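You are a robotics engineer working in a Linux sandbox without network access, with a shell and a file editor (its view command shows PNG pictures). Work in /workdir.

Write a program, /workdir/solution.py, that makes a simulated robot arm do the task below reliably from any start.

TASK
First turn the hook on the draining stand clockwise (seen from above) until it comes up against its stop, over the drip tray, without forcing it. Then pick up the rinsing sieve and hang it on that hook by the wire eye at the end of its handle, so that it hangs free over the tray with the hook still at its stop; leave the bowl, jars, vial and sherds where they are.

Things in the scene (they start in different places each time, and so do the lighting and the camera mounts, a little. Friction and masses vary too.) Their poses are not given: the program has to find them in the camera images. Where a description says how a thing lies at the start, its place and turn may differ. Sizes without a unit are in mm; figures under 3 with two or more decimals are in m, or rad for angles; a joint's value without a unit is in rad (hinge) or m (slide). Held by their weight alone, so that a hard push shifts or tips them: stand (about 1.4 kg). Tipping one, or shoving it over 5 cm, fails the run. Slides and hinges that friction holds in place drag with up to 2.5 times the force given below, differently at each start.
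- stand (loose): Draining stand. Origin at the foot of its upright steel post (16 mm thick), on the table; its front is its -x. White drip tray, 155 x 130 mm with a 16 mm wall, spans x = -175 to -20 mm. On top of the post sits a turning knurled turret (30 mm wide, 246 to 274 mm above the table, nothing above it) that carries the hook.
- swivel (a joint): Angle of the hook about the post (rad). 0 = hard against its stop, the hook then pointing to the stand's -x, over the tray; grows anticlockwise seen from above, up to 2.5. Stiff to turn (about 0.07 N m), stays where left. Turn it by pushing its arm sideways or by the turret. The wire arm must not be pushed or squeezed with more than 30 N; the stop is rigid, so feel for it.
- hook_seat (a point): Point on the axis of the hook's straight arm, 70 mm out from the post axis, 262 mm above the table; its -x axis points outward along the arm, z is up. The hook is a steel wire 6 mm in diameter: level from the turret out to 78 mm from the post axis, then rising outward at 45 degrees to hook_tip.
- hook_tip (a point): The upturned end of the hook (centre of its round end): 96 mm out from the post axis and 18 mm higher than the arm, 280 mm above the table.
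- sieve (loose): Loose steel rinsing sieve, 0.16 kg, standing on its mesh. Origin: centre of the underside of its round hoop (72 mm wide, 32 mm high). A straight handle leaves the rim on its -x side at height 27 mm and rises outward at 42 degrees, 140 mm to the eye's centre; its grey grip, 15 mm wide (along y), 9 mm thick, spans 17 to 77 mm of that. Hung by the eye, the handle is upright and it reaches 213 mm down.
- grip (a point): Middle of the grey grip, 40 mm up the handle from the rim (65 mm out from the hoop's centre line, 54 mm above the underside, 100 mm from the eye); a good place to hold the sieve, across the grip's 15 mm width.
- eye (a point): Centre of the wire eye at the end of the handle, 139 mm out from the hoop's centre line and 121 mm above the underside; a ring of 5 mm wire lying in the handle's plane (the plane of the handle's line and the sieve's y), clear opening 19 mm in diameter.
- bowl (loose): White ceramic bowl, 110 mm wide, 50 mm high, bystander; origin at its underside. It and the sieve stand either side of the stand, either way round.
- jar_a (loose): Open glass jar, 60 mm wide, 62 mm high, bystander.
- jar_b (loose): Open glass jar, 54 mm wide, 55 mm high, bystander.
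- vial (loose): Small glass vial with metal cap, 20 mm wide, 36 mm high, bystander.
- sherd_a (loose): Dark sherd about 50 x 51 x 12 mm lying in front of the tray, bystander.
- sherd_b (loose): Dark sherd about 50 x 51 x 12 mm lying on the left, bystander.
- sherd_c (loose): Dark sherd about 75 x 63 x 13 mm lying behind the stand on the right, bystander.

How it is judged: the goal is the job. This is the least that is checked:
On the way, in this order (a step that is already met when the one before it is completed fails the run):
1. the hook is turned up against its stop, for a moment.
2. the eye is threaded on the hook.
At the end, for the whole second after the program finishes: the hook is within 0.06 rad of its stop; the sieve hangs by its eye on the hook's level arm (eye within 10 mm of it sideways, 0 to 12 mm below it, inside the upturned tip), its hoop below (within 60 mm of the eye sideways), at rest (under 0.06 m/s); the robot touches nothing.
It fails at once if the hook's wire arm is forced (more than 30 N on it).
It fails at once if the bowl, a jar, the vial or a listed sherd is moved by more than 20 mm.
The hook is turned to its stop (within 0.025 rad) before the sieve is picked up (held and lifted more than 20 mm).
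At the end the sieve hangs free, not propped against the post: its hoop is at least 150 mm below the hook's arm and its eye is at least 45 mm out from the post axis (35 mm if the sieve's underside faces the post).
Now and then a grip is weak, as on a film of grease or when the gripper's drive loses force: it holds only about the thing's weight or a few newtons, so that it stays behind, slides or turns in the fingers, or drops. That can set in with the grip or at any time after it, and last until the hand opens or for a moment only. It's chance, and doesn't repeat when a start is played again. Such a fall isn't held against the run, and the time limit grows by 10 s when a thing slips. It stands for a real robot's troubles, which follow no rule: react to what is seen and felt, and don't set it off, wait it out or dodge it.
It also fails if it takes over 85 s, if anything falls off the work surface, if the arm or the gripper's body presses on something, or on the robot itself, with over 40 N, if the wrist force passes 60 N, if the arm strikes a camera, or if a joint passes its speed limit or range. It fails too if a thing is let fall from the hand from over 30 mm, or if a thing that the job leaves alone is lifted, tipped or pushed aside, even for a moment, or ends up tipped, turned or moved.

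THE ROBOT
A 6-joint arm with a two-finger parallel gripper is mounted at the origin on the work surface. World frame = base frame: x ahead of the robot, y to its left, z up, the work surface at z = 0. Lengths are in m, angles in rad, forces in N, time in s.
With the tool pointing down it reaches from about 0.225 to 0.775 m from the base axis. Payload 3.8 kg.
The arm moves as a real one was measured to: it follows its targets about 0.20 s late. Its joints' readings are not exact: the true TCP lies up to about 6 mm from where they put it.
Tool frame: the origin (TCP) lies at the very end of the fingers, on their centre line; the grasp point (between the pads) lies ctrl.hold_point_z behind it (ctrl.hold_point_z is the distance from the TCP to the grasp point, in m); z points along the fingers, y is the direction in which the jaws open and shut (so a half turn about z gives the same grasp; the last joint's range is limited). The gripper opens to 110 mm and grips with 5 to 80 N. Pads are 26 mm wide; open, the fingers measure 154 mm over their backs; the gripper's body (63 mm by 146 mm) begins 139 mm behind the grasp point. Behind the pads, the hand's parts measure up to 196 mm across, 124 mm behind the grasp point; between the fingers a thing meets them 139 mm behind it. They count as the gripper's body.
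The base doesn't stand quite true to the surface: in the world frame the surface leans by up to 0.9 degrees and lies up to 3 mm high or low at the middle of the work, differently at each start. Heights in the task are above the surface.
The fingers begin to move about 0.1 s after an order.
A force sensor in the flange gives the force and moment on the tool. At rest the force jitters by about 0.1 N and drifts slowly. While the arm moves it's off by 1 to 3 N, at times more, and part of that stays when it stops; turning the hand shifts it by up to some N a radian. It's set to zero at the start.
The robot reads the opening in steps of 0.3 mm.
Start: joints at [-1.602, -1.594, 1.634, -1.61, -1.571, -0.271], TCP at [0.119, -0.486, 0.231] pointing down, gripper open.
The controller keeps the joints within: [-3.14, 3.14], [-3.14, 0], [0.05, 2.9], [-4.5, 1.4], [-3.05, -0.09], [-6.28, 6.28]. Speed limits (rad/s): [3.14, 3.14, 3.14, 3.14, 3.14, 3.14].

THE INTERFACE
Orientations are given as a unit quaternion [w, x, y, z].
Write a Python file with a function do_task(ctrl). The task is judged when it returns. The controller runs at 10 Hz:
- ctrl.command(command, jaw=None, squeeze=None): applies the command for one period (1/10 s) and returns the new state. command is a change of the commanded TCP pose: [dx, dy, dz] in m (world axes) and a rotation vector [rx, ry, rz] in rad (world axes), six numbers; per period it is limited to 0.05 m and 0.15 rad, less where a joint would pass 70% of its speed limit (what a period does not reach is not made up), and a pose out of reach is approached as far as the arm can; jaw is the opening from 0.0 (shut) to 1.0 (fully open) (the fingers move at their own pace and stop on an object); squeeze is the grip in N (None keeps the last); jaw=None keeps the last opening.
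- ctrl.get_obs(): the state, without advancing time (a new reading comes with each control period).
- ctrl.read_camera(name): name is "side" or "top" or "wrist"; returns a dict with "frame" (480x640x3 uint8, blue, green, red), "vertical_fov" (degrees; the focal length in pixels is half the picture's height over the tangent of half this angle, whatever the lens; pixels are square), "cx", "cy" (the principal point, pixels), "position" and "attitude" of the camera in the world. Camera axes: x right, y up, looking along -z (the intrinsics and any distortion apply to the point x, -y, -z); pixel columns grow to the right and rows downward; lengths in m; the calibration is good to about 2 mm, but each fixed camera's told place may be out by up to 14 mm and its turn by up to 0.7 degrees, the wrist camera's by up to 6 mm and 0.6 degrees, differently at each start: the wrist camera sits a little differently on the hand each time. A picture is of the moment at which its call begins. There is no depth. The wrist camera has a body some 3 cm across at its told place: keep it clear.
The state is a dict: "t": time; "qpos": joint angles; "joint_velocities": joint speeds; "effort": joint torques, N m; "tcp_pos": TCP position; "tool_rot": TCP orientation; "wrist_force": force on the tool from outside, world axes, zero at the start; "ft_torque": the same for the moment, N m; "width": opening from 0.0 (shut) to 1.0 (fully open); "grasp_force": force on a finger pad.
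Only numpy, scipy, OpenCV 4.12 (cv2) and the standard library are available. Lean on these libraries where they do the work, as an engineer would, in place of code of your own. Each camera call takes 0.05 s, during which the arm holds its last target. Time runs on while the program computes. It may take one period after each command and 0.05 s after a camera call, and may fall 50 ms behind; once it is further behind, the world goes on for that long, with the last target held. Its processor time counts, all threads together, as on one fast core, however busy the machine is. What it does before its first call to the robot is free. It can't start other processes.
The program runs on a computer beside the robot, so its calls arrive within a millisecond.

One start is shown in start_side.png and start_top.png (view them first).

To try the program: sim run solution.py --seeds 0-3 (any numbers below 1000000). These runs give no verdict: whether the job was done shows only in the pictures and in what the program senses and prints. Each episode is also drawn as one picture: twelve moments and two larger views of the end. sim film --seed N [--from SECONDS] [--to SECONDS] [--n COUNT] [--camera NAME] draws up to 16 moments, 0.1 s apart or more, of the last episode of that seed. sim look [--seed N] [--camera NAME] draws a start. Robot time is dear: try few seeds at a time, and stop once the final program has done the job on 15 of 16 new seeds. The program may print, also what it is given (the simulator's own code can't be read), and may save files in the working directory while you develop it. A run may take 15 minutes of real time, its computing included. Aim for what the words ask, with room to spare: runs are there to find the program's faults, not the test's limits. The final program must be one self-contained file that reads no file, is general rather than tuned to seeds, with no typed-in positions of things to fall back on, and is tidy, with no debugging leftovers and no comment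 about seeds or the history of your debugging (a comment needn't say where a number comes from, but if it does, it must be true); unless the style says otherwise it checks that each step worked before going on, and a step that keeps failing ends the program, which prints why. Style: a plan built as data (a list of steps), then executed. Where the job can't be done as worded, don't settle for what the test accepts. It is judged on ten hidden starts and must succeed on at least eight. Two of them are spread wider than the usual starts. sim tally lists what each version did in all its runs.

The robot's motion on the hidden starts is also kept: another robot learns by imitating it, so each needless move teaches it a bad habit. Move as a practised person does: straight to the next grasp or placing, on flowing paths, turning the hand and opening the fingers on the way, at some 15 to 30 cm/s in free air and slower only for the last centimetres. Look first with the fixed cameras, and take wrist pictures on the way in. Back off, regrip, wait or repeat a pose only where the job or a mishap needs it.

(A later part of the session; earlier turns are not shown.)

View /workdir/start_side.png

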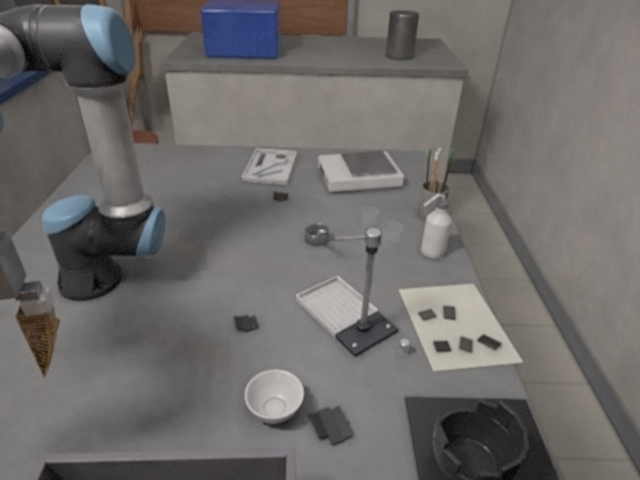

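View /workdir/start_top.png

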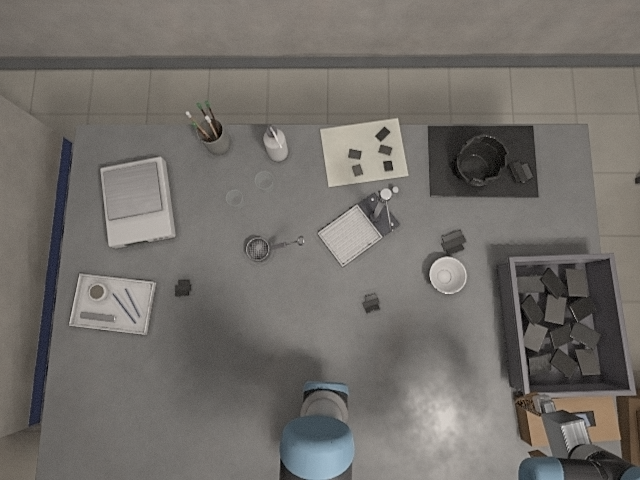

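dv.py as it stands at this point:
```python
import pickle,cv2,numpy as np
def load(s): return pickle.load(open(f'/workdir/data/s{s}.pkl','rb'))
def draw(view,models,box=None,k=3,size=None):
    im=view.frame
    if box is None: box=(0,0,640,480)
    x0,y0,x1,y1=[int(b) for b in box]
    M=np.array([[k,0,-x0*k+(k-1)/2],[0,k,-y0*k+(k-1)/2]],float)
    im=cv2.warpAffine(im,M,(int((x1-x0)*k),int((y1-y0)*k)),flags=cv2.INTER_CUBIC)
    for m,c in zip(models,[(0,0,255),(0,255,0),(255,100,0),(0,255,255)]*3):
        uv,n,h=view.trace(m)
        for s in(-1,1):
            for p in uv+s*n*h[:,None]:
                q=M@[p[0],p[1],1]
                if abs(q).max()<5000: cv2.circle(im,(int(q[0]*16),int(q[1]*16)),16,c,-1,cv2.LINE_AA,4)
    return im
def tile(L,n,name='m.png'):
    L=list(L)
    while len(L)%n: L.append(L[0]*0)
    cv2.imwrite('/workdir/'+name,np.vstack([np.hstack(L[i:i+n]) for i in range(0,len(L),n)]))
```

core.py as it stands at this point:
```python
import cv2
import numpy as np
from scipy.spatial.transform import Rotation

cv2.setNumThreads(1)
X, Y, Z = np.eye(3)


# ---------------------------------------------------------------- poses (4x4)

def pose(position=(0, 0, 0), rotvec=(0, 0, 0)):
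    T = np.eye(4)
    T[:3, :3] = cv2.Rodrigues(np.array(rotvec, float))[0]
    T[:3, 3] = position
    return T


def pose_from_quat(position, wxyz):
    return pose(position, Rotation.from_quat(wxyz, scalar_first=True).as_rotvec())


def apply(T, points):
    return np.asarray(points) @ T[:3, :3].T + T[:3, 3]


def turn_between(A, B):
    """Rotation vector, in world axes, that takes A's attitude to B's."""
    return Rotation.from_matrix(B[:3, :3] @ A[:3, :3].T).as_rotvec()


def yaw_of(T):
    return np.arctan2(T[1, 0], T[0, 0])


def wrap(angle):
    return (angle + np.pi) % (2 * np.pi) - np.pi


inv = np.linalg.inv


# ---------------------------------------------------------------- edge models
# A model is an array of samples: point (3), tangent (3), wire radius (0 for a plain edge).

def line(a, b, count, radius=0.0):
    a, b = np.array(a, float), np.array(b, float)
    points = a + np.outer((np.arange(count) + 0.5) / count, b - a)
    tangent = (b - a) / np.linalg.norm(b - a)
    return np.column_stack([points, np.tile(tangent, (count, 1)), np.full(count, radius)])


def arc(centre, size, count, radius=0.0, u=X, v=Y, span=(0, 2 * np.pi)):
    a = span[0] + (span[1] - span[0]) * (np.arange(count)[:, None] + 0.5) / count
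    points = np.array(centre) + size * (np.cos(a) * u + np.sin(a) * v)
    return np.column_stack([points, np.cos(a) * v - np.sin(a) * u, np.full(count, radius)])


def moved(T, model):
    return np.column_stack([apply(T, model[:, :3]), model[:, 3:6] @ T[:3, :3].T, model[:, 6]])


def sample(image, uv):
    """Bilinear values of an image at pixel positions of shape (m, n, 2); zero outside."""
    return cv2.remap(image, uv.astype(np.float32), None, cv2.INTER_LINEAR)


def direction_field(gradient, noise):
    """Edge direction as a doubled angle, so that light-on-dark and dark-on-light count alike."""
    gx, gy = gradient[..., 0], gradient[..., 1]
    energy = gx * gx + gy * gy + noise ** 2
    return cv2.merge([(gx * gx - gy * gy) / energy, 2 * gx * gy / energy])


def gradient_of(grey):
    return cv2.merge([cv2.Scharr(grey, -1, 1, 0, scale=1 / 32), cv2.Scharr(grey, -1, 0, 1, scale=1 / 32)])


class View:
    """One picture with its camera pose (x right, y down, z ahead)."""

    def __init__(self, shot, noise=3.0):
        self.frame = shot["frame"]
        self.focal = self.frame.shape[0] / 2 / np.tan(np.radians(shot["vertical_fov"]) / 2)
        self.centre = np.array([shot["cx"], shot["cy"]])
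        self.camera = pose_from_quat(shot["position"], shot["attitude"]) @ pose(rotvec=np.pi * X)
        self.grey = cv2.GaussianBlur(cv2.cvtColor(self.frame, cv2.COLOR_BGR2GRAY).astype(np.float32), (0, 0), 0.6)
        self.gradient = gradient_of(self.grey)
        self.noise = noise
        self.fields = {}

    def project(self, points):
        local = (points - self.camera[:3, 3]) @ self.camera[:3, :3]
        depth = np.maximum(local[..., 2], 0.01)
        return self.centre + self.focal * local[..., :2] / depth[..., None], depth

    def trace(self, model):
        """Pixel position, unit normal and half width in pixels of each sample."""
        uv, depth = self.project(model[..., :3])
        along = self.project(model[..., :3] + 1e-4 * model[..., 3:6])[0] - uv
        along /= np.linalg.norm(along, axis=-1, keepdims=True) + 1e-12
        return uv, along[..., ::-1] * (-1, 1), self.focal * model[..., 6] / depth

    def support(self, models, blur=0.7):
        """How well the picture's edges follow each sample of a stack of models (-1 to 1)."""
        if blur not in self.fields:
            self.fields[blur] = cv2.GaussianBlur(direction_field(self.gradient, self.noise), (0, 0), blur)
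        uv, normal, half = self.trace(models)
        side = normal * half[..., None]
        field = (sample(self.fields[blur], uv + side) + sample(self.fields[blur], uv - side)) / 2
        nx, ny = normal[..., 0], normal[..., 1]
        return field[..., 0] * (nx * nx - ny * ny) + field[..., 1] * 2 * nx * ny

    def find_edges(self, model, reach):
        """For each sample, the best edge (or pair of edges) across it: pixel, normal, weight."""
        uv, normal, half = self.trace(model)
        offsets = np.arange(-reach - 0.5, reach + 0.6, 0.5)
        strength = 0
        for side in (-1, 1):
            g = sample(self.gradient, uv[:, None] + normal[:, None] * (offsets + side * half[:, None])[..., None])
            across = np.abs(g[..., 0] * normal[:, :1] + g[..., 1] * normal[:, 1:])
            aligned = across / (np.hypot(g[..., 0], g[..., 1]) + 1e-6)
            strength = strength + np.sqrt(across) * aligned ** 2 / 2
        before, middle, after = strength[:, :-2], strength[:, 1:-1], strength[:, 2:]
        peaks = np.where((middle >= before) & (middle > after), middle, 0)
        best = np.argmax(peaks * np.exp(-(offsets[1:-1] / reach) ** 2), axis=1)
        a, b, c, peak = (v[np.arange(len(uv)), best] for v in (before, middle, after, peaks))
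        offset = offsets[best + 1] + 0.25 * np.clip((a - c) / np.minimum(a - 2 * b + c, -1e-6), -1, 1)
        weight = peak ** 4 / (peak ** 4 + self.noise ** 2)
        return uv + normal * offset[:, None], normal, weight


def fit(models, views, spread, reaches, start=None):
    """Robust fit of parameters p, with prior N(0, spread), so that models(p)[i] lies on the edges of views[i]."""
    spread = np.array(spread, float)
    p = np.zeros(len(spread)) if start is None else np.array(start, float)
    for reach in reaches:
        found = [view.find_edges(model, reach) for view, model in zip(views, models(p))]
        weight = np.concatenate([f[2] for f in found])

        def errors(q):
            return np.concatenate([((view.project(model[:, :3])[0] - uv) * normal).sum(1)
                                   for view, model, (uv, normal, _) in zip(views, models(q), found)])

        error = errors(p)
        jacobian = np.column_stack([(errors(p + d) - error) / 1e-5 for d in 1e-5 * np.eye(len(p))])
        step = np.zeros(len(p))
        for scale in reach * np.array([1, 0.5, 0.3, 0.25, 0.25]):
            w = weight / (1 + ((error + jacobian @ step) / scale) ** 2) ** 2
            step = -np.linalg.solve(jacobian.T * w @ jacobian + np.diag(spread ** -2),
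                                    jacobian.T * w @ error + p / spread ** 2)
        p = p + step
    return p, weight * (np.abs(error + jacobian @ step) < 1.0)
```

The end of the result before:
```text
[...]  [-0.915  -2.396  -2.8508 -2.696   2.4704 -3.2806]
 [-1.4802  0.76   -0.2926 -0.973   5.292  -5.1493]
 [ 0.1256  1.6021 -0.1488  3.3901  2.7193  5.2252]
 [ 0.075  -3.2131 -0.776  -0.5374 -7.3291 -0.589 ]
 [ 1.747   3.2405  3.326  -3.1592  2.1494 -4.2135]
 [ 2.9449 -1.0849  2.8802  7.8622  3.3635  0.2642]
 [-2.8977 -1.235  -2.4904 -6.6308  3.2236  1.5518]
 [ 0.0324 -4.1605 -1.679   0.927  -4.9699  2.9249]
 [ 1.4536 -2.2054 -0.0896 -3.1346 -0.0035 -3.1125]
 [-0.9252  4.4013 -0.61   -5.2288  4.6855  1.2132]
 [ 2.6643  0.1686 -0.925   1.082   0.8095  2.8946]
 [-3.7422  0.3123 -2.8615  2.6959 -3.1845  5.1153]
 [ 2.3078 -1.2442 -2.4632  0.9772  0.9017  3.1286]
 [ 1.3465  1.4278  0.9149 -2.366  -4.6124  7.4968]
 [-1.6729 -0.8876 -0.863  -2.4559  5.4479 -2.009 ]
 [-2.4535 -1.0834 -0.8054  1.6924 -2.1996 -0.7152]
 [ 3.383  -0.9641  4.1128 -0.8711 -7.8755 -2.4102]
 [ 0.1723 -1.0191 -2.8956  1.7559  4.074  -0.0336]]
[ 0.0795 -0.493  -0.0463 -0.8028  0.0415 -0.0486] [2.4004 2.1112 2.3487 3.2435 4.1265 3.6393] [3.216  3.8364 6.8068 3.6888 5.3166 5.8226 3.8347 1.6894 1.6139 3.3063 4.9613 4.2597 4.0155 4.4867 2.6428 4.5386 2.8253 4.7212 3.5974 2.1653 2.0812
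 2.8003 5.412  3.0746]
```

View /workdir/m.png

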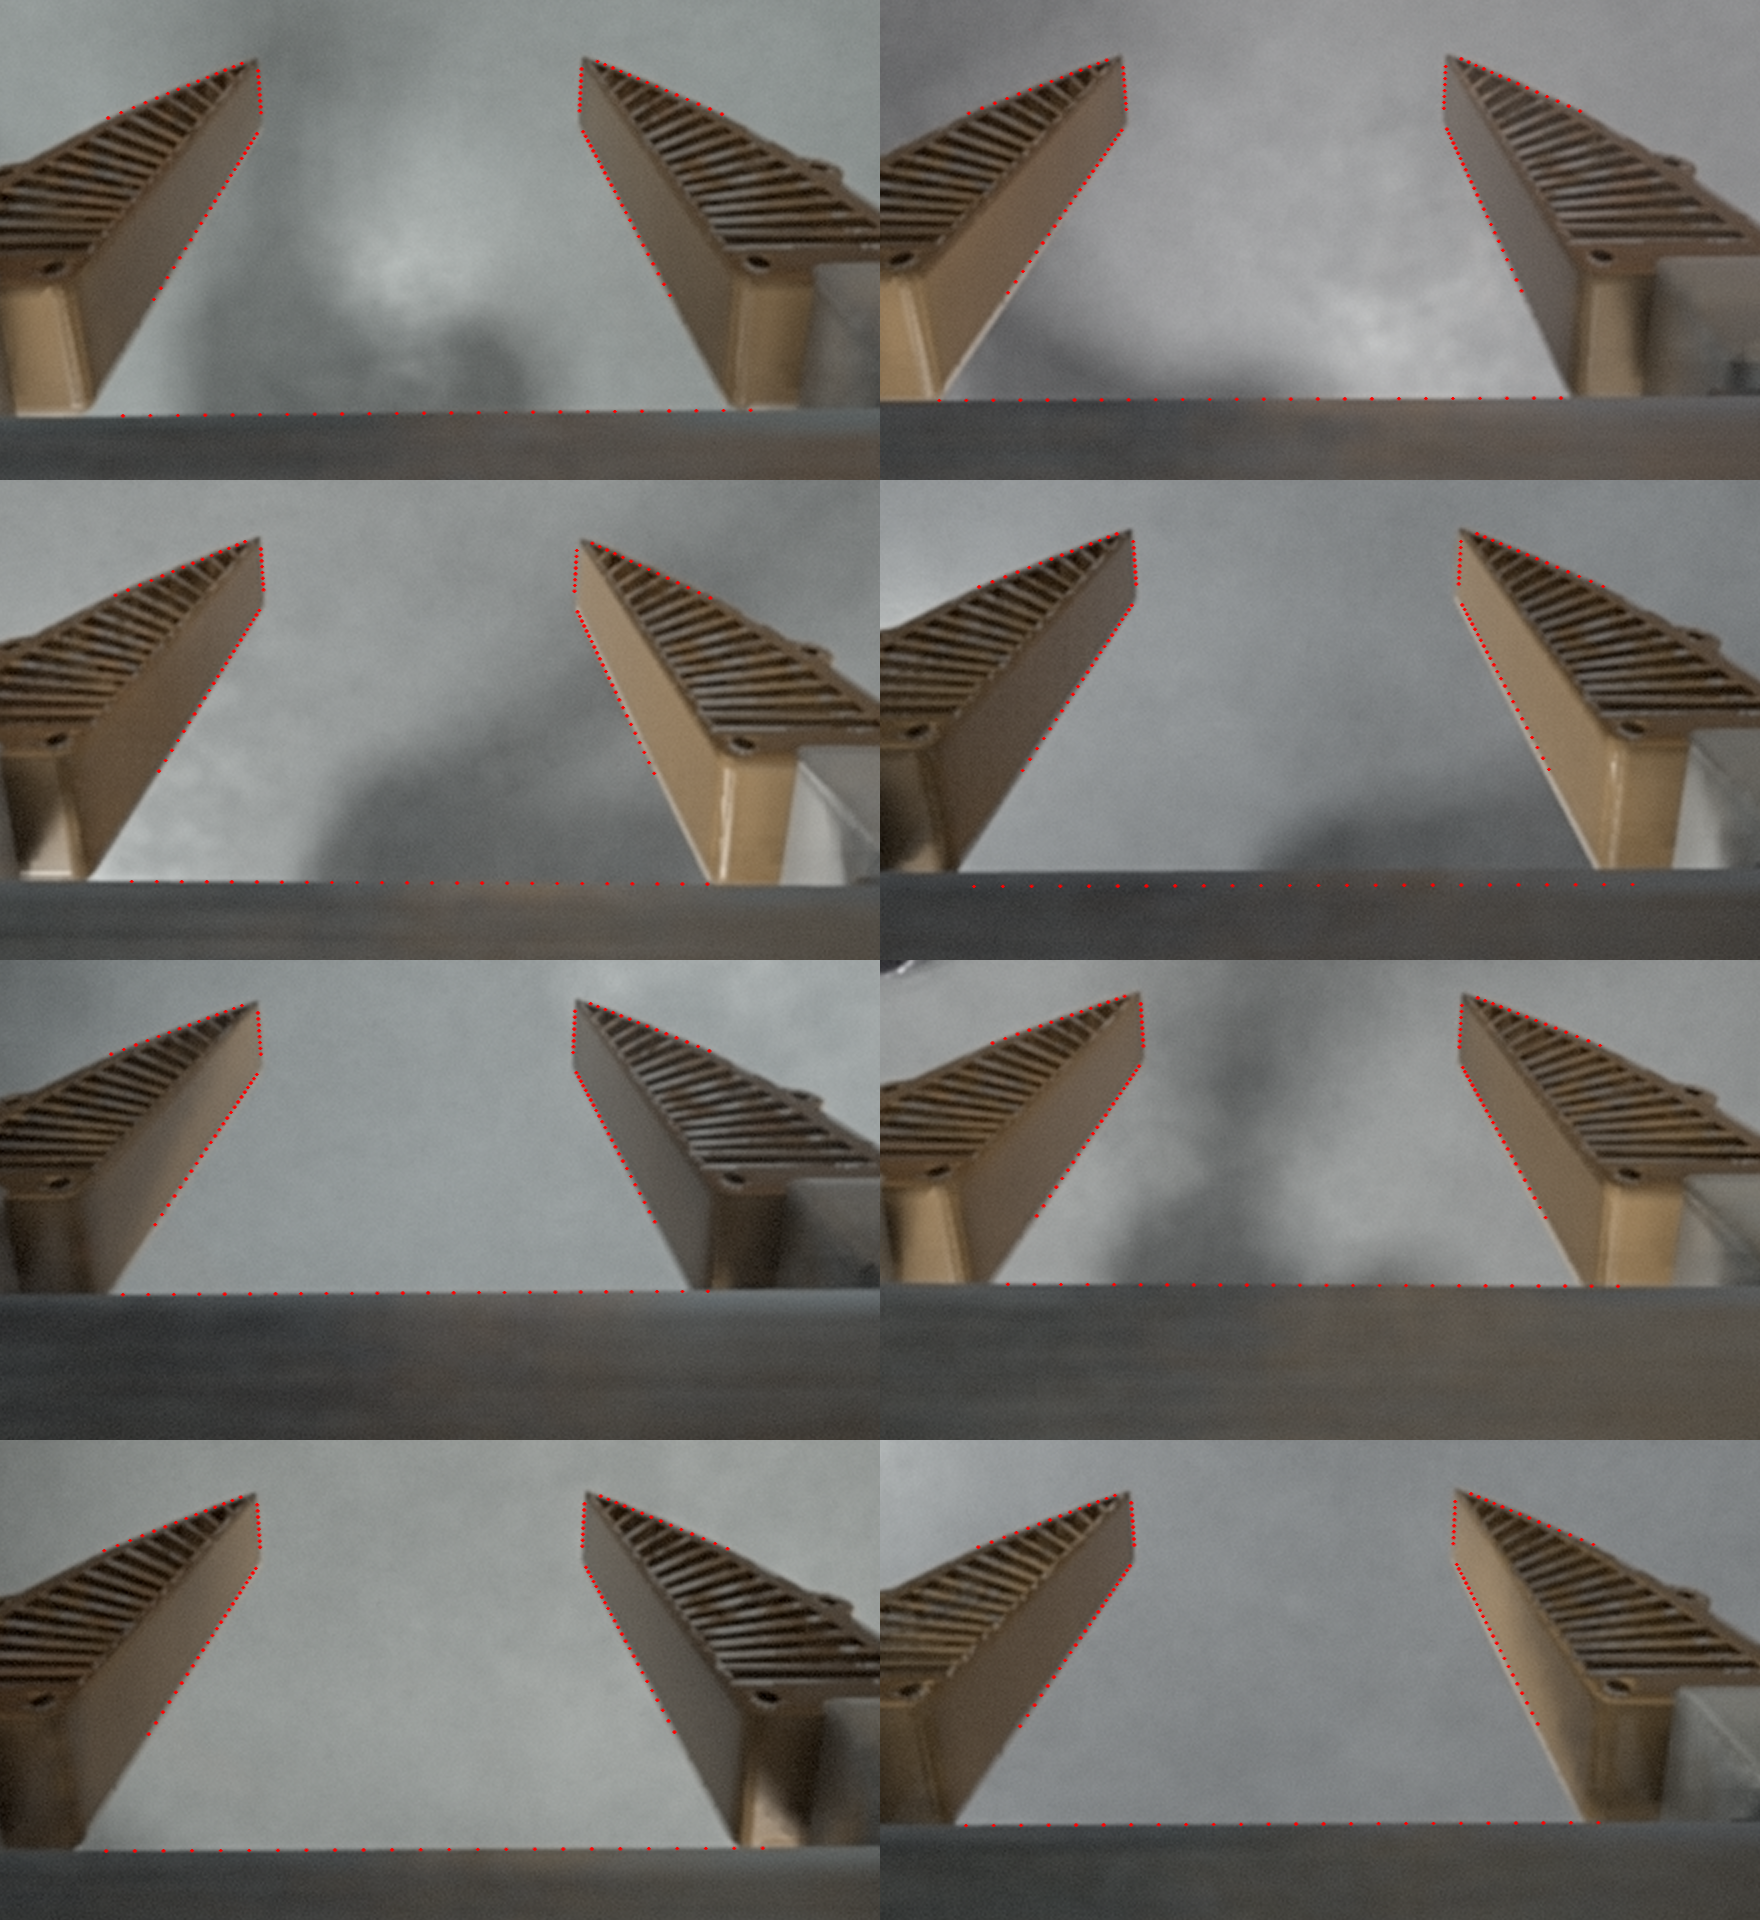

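```bash
cd /workdir; python3 - <<'E'
import pickle,cv2,numpy as np
from dv import *
L=[]
for s in (1,2,3,6):
    f=load(s)['wrist']['frame'].astype(np.float32)
    for c in ((f[...,2]-f[...,0])*3+60, 500*(f[...,2]-f[...,0])/(f[...,2]+f[...,0]+10)+60):
        L.append(cv2.resize(np.clip(c[240:460,100:540],0,255).astype(np.uint8),None,fx=2,fy=2))
tile(L,2)
E
```

View /workdir/m.png

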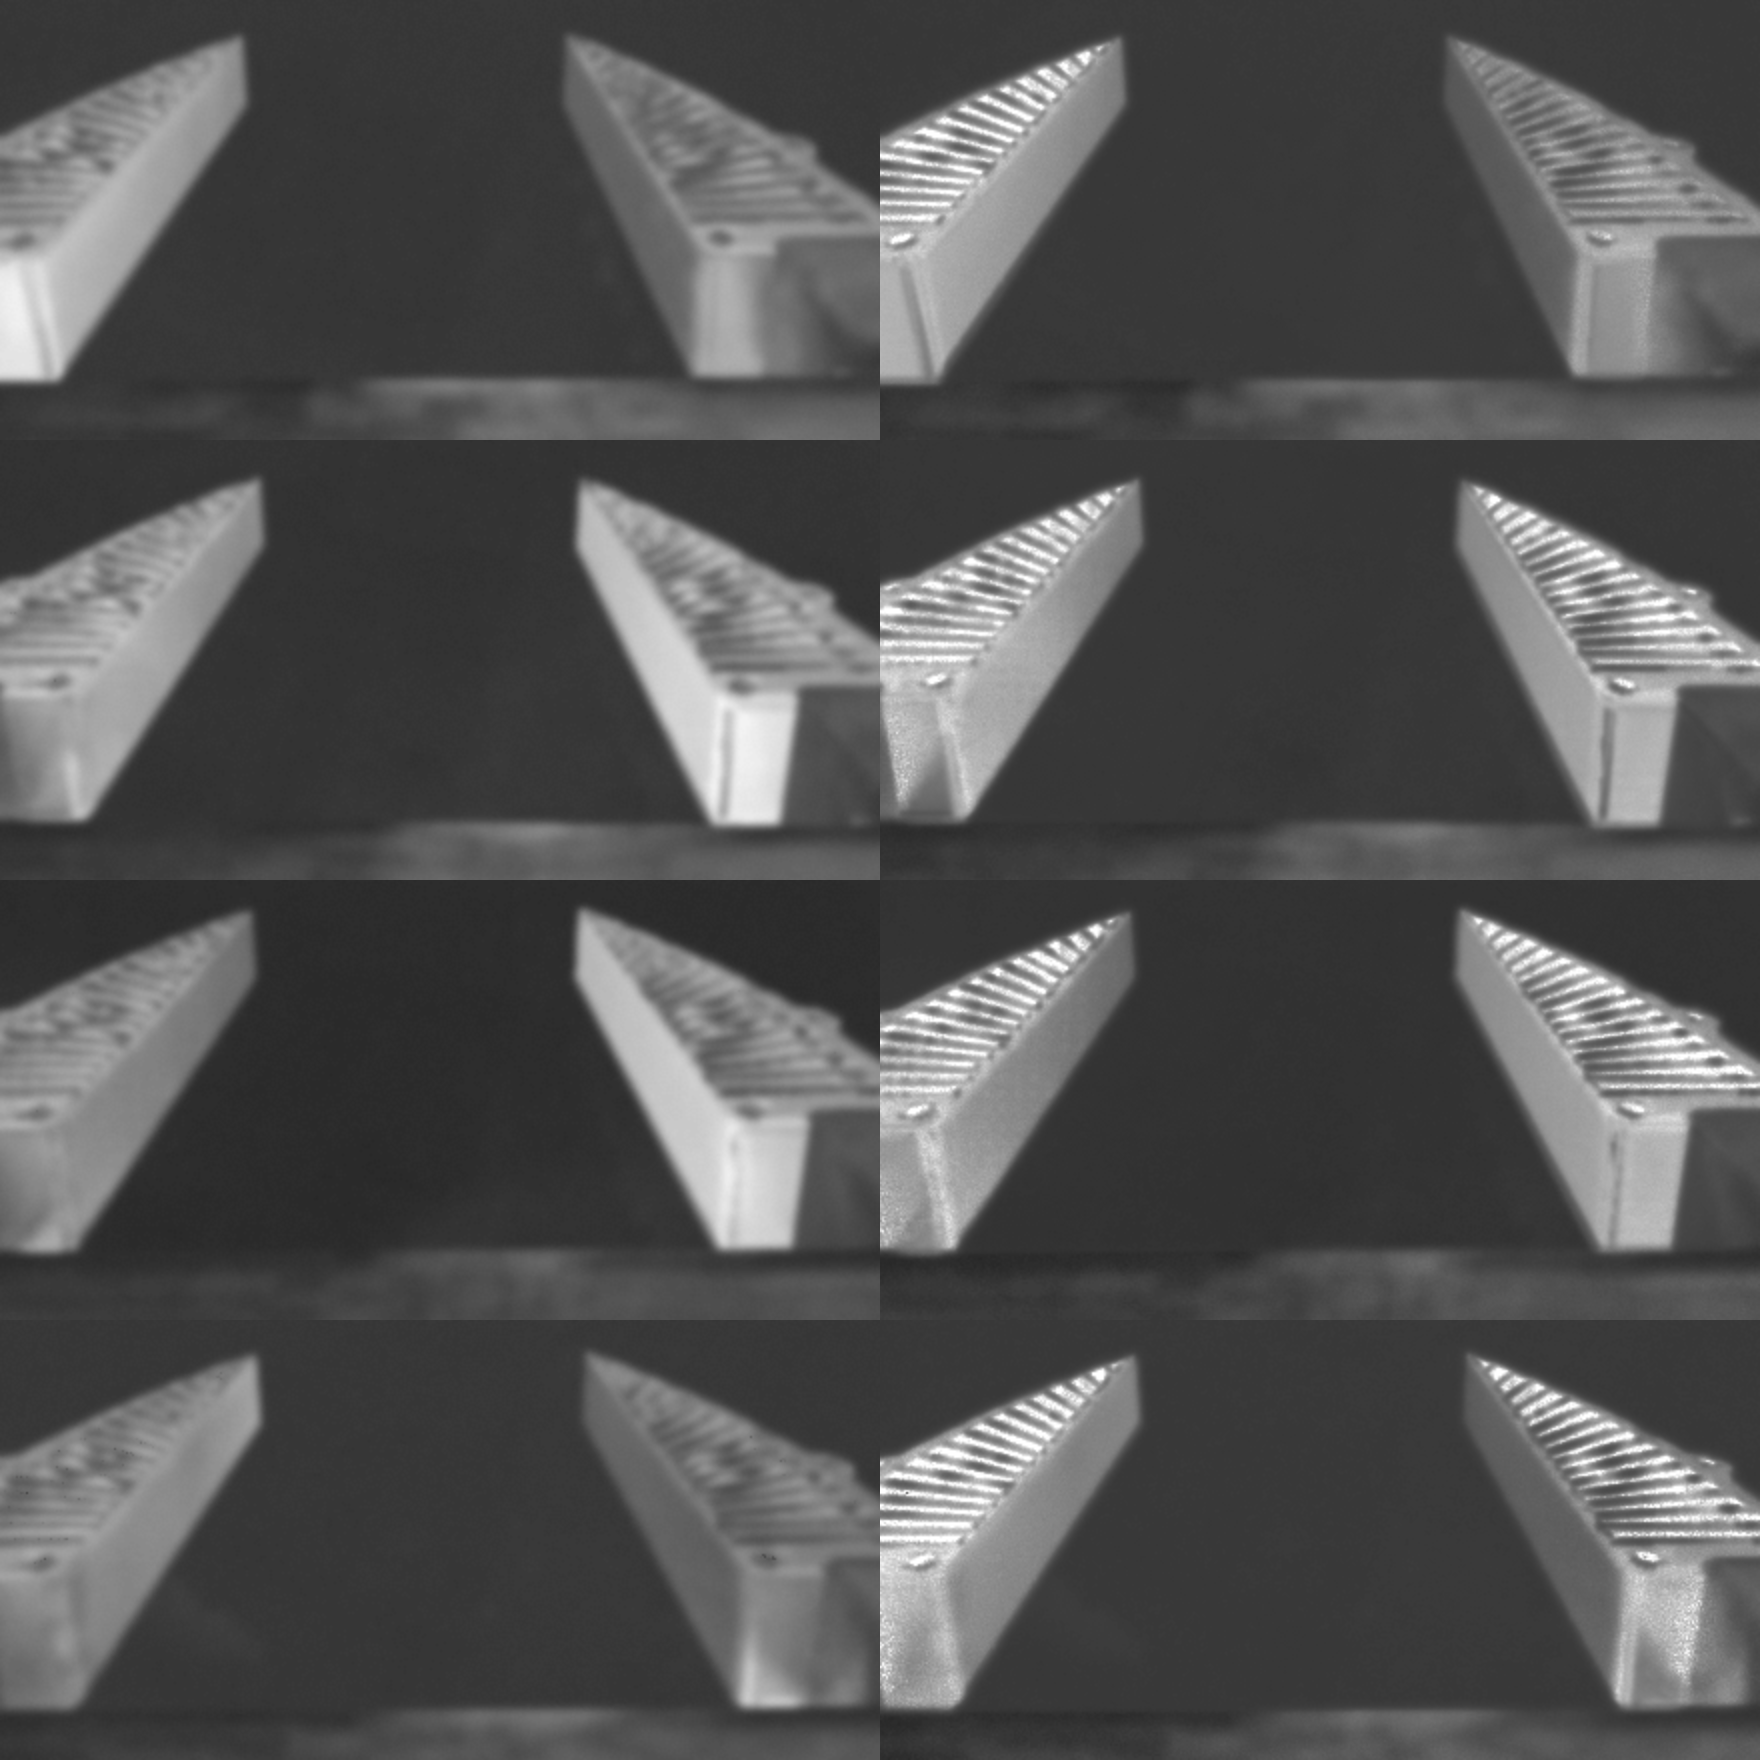

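```bash
cd /workdir; python3 - <<'E'
s=open('core.py').read()
s=s.replace("def __init__(self, shot, noise=3.0):","def __init__(self, shot, noise=3.0, mix=(0.114, 0.587, 0.299)):")
s=s.replace("cv2.cvtColor(self.frame, cv2.COLOR_BGR2GRAY).astype(np.float32)","cv2.transform(self.frame.astype(np.float32), np.array([mix], np.float32))")
open('core.py','w').write(s)
E
cat > fing.py <<'E'
from core import *
from dv import *
from scipy.optimize import least_squares
np.set_printoptions(precision=2,suppress=True,linewidth=150)
def hand(g):
    w0,z0,y0,w1,y1,yo0,yo1,wo0,wo1,bx,bz=g
    L=[]
    for s in(-1,1):
        L+= [line((-w0*.6,s*y0,z0),(w0*.6,s*y0,z0),8),
             line((w0,s*y0,-.012),(w1,s*y1,-.105),24),
             line((-wo0,s*yo0,-.010),(-wo1,s*yo1,-.06),14)]
    L.append(line((bx,-.025,bz),(bx,.010,bz),24))
    return np.vstack(L)
V=[];G=[]
for s in range(24):
    d=load(s); T=pose_from_quat(d['obs']['tcp_pos'],d['obs']['tool_rot'])
    v=View(d['wrist'],1.5,(-1,0,1));v.camera=inv(T)@v.camera; V.append(v)
    v=View(d['wrist']);v.camera=inv(T)@v.camera; G.append(v)
g=np.array([.0125,-.003,.055,.0125,.055,.0605,.0795,.0115,.0125,-.0293,-.170])
def corr(p): return pose(CAM+p[:3],p[3:])@pose(-CAM)
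CAM=V[0].camera[:3,3].copy()
sp=[.003]*3+[.005]*3
def calib(v,gv,g):
    m=hand(g)
    p,w=fit(lambda p:[moved(corr(p),m[:-24])],[v],sp,[16,8,4])
    p,w=fit(lambda p:[moved(corr(p),m[:-24]),moved(corr(p),m[-24:])],[v,gv],sp,[30,8,3,3],p)
    return p,w.mean()
g0=g.copy()
for it in range(3):
    R=[calib(v,gv,g) for v,gv in zip(V,G)]
    P=np.array([r[0] for r in R]); print([round(r[1],2) for r in R])
    obs=[]
    for v,gv,p in zip(V,G,P):
        m=moved(corr(p),hand(g))
        obs.append([np.concatenate(x) for x in zip(v.find_edges(m[:-24],3),gv.find_edges(m[-24:],3))])
    def res(x):
        g=x[:11]; m=hand(g); out=[(g-g0)/.004]
        for v,p,(uv,n,w) in zip(V,x[11:].reshape(-1,6),obs):
            e=((v.project(moved(corr(p),m)[:,:3])[0]-uv)*n).sum(1)*np.sqrt(w)
            out+= [np.arctan(e/1)*1,p/sp]
        return np.concatenate(out)
    s=least_squares(res,np.r_[g,P.ravel()],x_scale=.001,max_nfev=25)
    g=s.x[:11];P=s.x[11:].reshape(-1,6); print(g*1000,np.sqrt(np.mean(s.fun**2)))
print(P*1000); print(P.mean(0)*1000,P.std(0)*1000, np.linalg.norm(P[:,:3],axis=1)*1000)
E
python3 fing.py
```

```text
[np.float64(0.79), np.float64(0.63), np.float64(0.63), np.float64(0.79), np.float64(0.82), np.float64(0.73), np.float64(0.8), np.float64(0.83), np.float64(0.84), np.float64(0.66), np.float64(0.61), np.float64(0.7), np.float64(0.78), np.float64(0.64), np.float64(0.79), np.float64(0.79), np.float64(0.75), np.float64(0.77), np.float64(0.78), np.float64(0.66), np.float64(0.83), np.float64(0.77), np.float64(0.76), np.float64(0.83)]
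[  13.17   -5.31   54.68   11.54   53.91   63.08   79.8    10.28   12.71  -28.42 -169.1 ] 0.2795120328871888
[np.float64(0.9), np.float64(0.85), np.float64(0.8), np.float64(0.86), np.float64(0.88), np.float64(0.92), np.float64(0.86), np.float64(0.94), np.float64(0.89), np.float64(0.86), np.float64(0.9), np.float64(0.82), np.float64(0.91), np.float64(0.85), np.float64(0.92), np.float64(0.93), np.float64(0.87), np.float64(0.9), np.float64(0.87), np.float64(0.84), np.float64(0.88), np.float64(0.94), np.float64(0.95), np.float64(0.94)]
[  12.93   -5.94   54.52   11.27   53.71   62.77   79.12   10.52   12.92  -28.64 -169.39] 0.2783556738991498
[np.float64(0.9), np.float64(0.86), np.float64(0.8), np.float64(0.86), np.float64(0.88), np.float64(0.92), np.float64(0.86), np.float64(0.94), np.float64(0.89), np.float64(0.86), np.float64(0.9), np.float64(0.82), np.float64(0.91), np.float64(0.85), np.float64(0.92), np.float64(0.93), np.float64(0.87), np.float64(0.9), np.float64(0.88), np.float64(0.84), np.float64(0.88), np.float64(0.93), np.float64(0.95), np.float64(0.94)]
[  12.83   -6.17   54.46   11.31   53.73   62.92   79.36   10.44   12.84  -28.63 -169.38] 0.2770287019603838
[[ 2.14 -2.91 -0.2  -6.33  1.74 -3.67]
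 [ 1.64  3.09  0.7  -3.44  0.04 -3.13]
 [ 3.59 -0.86  2.16  4.03 -0.16  3.19]
 [-1.41 -0.86 -1.32 -3.82  2.01 -2.22]
 [-2.18 -0.83  5.05 -2.2   0.41 -4.35]
 [-4.51 -1.49  2.84  3.15 -3.25  2.61]
 [-1.23 -2.68 -2.95 -2.9   4.78 -2.37]
 [-1.21  1.4  -0.03 -0.16  4.91 -5.77]
 [ 0.27  1.66 -0.12  4.41  1.68  4.27]
 [ 0.   -2.34 -0.74  3.08 -6.47 -1.09]
 [ 2.91  2.02  4.25 -6.88 -1.36 -1.16]
 [ 3.15 -1.69  3.06  6.77  3.1   1.45]
 [-2.8  -1.15 -2.73 -6.2   0.06  1.74]
 [ 0.15 -2.68 -1.66  3.89 -5.84 -1.17]
 [ 2.04 -2.52  0.15 -4.75 -3.43  0.01]
 [-1.9   3.67 -1.71 -5.91  4.    2.37]
 [ 1.73  0.53 -1.59  1.53  3.44  0.85]
 [-3.77  0.72 -2.74  4.32 -1.98  5.27]
 [ 1.87 -1.77 -2.66  0.45  3.93  4.38]
 [ 1.13  1.69  0.61 -2.11 -5.4   6.45]
 [-1.42 -0.84 -0.8  -1.96  3.35 -2.44]
 [-2.11  0.18 -0.56  4.05 -3.6  -3.53]
 [ 1.95 -0.55  2.82  1.01 -5.26 -6.8 ]
 [ 0.21 -0.93 -2.99  2.4   3.26  2.34]]
[ 0.01 -0.38 -0.05 -0.31 -0.   -0.12] [2.2  1.83 2.29 4.03 3.57 3.51] [3.62 3.57 4.28 2.11 5.56 5.54 4.17 1.85 1.69 2.45 5.54 4.7  4.07 3.16 3.25 4.48 2.41 4.71 3.7  2.12 1.83 2.19 3.47 3.14]
```

```bash
cd /workdir; cat > coarse.py <<'E'
from core import *
CELL=0.004
AREA=np.array([[0.15,-0.6],[0.85,0.6]])
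def outline(x0,x1,y,z,n):
    c=[(x0,-y,z),(x1,-y,z),(x1,y,z),(x0,y,z)]
    return np.vstack([line(c[i],c[(i+1)%4],n) for i in range(4)])
TRAY=outline(-.175,-.02,.065,.016,16)
PLATE=np.vstack([line((-.02,-.065,.01),(.05,-.065,.01),8),line((-.02,.065,.01),(.05,.065,.01),8),line((.05,-.065,.01),(.05,.065,.01),14)])
POST=line((0,0,.03),(0,0,.23),20,.008)
TURRET=arc((0,0,.274),.015,16)
HOOK=np.vstack([line((-.018,0,.262),(-.077,0,.262),16,.003),line((-.08,0,.264),(-.096,0,.28),6,.003)])
H=np.array([-np.cos(np.radians(42)),0,np.sin(np.radians(42))])
ROOT=np.array([-.035,0,.027]); EYE=ROOT+.14*H
RIM=arc((0,0,.032),.036,28)
HANDLE=np.vstack([line(ROOT+.02*H+s*.0075*Y,ROOT+.075*H+s*.0075*Y,10) for s in(-1,1)]+[line(ROOT+.08*H,ROOT+.125*H,10,.002),arc(EYE,.012,12,.0025,H,Y)])
def plan_field(view,z):
    xs,ys=(np.arange(a,b,CELL) for a,b in AREA.T)
    P=np.stack(np.broadcast_arrays(xs[None,:],ys[:,None],z),-1)
    g=sample(view.grey,view.project(P)[0])
    return cv2.GaussianBlur(direction_field(gradient_of(g),5.0),(0,0),.7)
def plan_match(field,model):
    cells=np.round(model[:,:2]/CELL).astype(int); pad=np.abs(cells).max()
    f=np.pad(field,((pad,pad),(pad,pad),(0,0))); h,w=field.shape[:2]
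    a=2*np.arctan2(model[:,4],model[:,3])
    k=np.zeros((2*pad+1,2*pad+1,2),np.float32)
    k[cells[:,1]+pad,cells[:,0]+pad]=-np.c_[np.cos(a),np.sin(a)]/len(a)
    return cv2.filter2D(field,-1,k[...,0],borderType=0)[...,0]+cv2.filter2D(field,-1,k[...,1],borderType=0)[...,1]
if __name__=='__main__':
  from dv import *
  import time
  L=[];L2=[]
  for s in range(24):
    d=load(s); t0=time.time(); top=View(d['top'],5); side=View(d['side'],3)
    f=plan_field(top,.014); base=np.vstack([TRAY,PLATE]); C=np.array([-.06,0,0])
    yaws=np.radians(np.arange(0,360,5))
    sc=np.array([plan_match(f,moved(pose(rotvec=a*Z)@pose(-C),base)) for a in yaws])
    k,j,i=np.unravel_index(sc.argmax(),sc.shape)
    S=pose((*(AREA[0]+CELL*np.array([i,j])),0),yaws[k]*Z)@pose(-C)
    best=sc.max(); m=sc.copy(); m[:,max(j-20,0):j+20,max(i-20,0):i+20]=0
    flip=sc[(k+36)%72,j-20:j+20,i-20:i+20].max()
    t1=time.time()
    r=plan_match(plan_field(top,.032),RIM)
    pk=np.argwhere((r==cv2.dilate(r,np.ones((9,9))))); pk=pk[np.argsort(-r[tuple(pk.T)])[:8]]
    hs=np.array([moved(pose(rotvec=a*Z),HANDLE) for a in np.radians(np.arange(0,360,2))])
    res=[]
    for j,i in pk:
        c=np.r_[AREA[0]+CELL*np.array([i,j]),0]; h=hs.copy(); h[...,:3]+=c
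        su=top.support(h).mean(1); res.append((r[j,i]+su.max(),r[j,i],su.max(),pose(c,np.radians(2*su.argmax())*Z)))
    res.sort(key=lambda x:-x[0]); V=res[0][3]
    print(s,np.round([best,flip,m.max()],2),S[:2,3].round(3),round(np.degrees(yaw_of(S))),'|',np.round(res[0][:3],2),np.round(res[1][:3],2),V[:2,3].round(3),round(np.degrees(yaw_of(V))),round(t1-t0,2),round(time.time()-t1,2))
    L.append(draw(top,[moved(S,np.vstack([base,TURRET])),moved(V,np.vstack([RIM,HANDLE]))],(140,160,500,340),1.7))
    pickle.dump((S,V),open(f'data/c{s}.pkl','wb'))
  tile(L,3)
E
python3 coarse.py
```

View /workdir/m.png

```text
0 [0.62 0.47 0.42] [0.57 0.01] -75 | [1.03 0.52 0.51] [0.86 0.56 0.3 ] [ 0.442 -0.28 ] -138 1.23 0.04
1 [0.66 0.49 0.33] [ 0.668 -0.078] -45 | [0.81 0.57 0.24] [0.64 0.55 0.1 ] [0.514 0.192] -108 1.29 0.05
2 [0.66 0.5  0.38] [ 0.542 -0.17 ] -75 | [0.94 0.35 0.59] [0.81 0.54 0.27] [0.662 0.532] 166 1.21 0.05
3 [0.56 0.42 0.4 ] [ 0.632 -0.144] -60 | [0.94 0.38 0.55] [0.74 0.34 0.41] [0.646 0.516] 160 1.27 0.04
4 [0.57 0.45 0.37] [0.562 0.054] -75 | [0.96 0.59 0.37] [0.88 0.48 0.4 ] [ 0.594 -0.292] 24 1.19 0.04
5 [0.65 0.48 0.34] [ 0.627 -0.036] -70 | [0.88 0.63 0.25] [0.81 0.61 0.2 ] [ 0.394 -0.4  ] 172 1.22 0.04
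6 [0.55 0.39 0.31] [ 0.491 -0.03 ] -65 | [0.81 0.52 0.29] [0.78 0.44 0.34] [0.438 0.348] 126 1.13 0.04
7 [0.61 0.46 0.36] [ 0.591 -0.072] -70 | [1.21 0.6  0.61] [0.81 0.52 0.29] [0.582 0.232] -80 1.39 0.04
8 [0.61 0.48 0.34] [ 0.589 -0.082] -50 | [1.07 0.56 0.51] [0.66 0.28 0.38] [ 0.57  -0.288] 20 1.33 0.04
9 [0.65 0.46 0.33] [ 0.709 -0.114] -50 | [0.79 0.57 0.23] [0.71 0.44 0.27] [0.574 0.096] -126 1.16 0.05
10 [0.61 0.45 0.36] [ 0.578 -0.042] -75 | [0.7  0.59 0.11] [0.69 0.44 0.25] [ 0.682 -0.236] 110 1.35 0.05
11 [0.68 0.52 0.38] [ 0.562 -0.014] -75 | [0.81 0.57 0.23] [0.78 0.44 0.34] [ 0.698 -0.248] 96 1.3 0.04
12 [0.63 0.49 0.43] [0.595 0.056] -70 | [0.76 0.56 0.19] [0.72 0.53 0.2 ] [0.574 0.36 ] -36 1.25 0.05
13 [0.5  0.4  0.33] [ 0.703 -0.012] -70 | [0.92 0.47 0.45] [0.87 0.33 0.55] [ 0.506 -0.32 ] -122 1.29 0.04
14 [0.55 0.43 0.33] [ 0.676 -0.01 ] -45 | [1.15 0.53 0.62] [0.83 0.54 0.29] [0.534 0.256] 168 1.2 0.05
15 [0.6  0.48 0.43] [ 0.642 -0.066] -75 | [1.15 0.62 0.53] [0.8  0.34 0.46] [ 0.446 -0.26 ] 60 1.27 0.05
16 [0.57 0.46 0.39] [ 0.571 -0.122] -65 | [0.84 0.35 0.49] [0.77 0.54 0.22] [0.43  0.552] 28 1.24 0.04
17 [0.62 0.45 0.35] [ 0.667 -0.078] -65 | [1.14 0.63 0.51] [0.84 0.57 0.27] [0.434 0.316] 166 1.31 0.04
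18 [0.62 0.49 0.33] [ 0.538 -0.102] -75 | [0.9  0.51 0.39] [0.73 0.56 0.17] [0.446 0.296] -170 1.3 0.04
19 [0.67 0.49 0.4 ] [ 0.618 -0.01 ] -75 | [0.9  0.51 0.39] [0.69 0.39 0.3 ] [0.418 0.172] -146 1.35 0.04
20 [0.64 0.5  0.33] [ 0.644 -0.176] -60 | [0.76 0.54 0.22] [0.71 0.39 0.32] [ 0.666 -0.316] 178 1.32 0.05
21 [0.53 0.4  0.34] [0.602 0.05 ] -75 | [1.08 0.58 0.5 ] [0.82 0.32 0.5 ] [ 0.594 -0.18 ] 84 1.28 0.05
22 [0.6  0.51 0.38] [ 0.644 -0.041] -55 | [1.05 0.65 0.41] [0.97 0.39 0.58] [0.606 0.244] -24 1.37 0.05
23 [0.58 0.46 0.4 ] [ 0.61  -0.102] -75 | [0.89 0.63 0.26] [0.69 0.34 0.35] [0.67  0.236] -6 1.33 0.07
```

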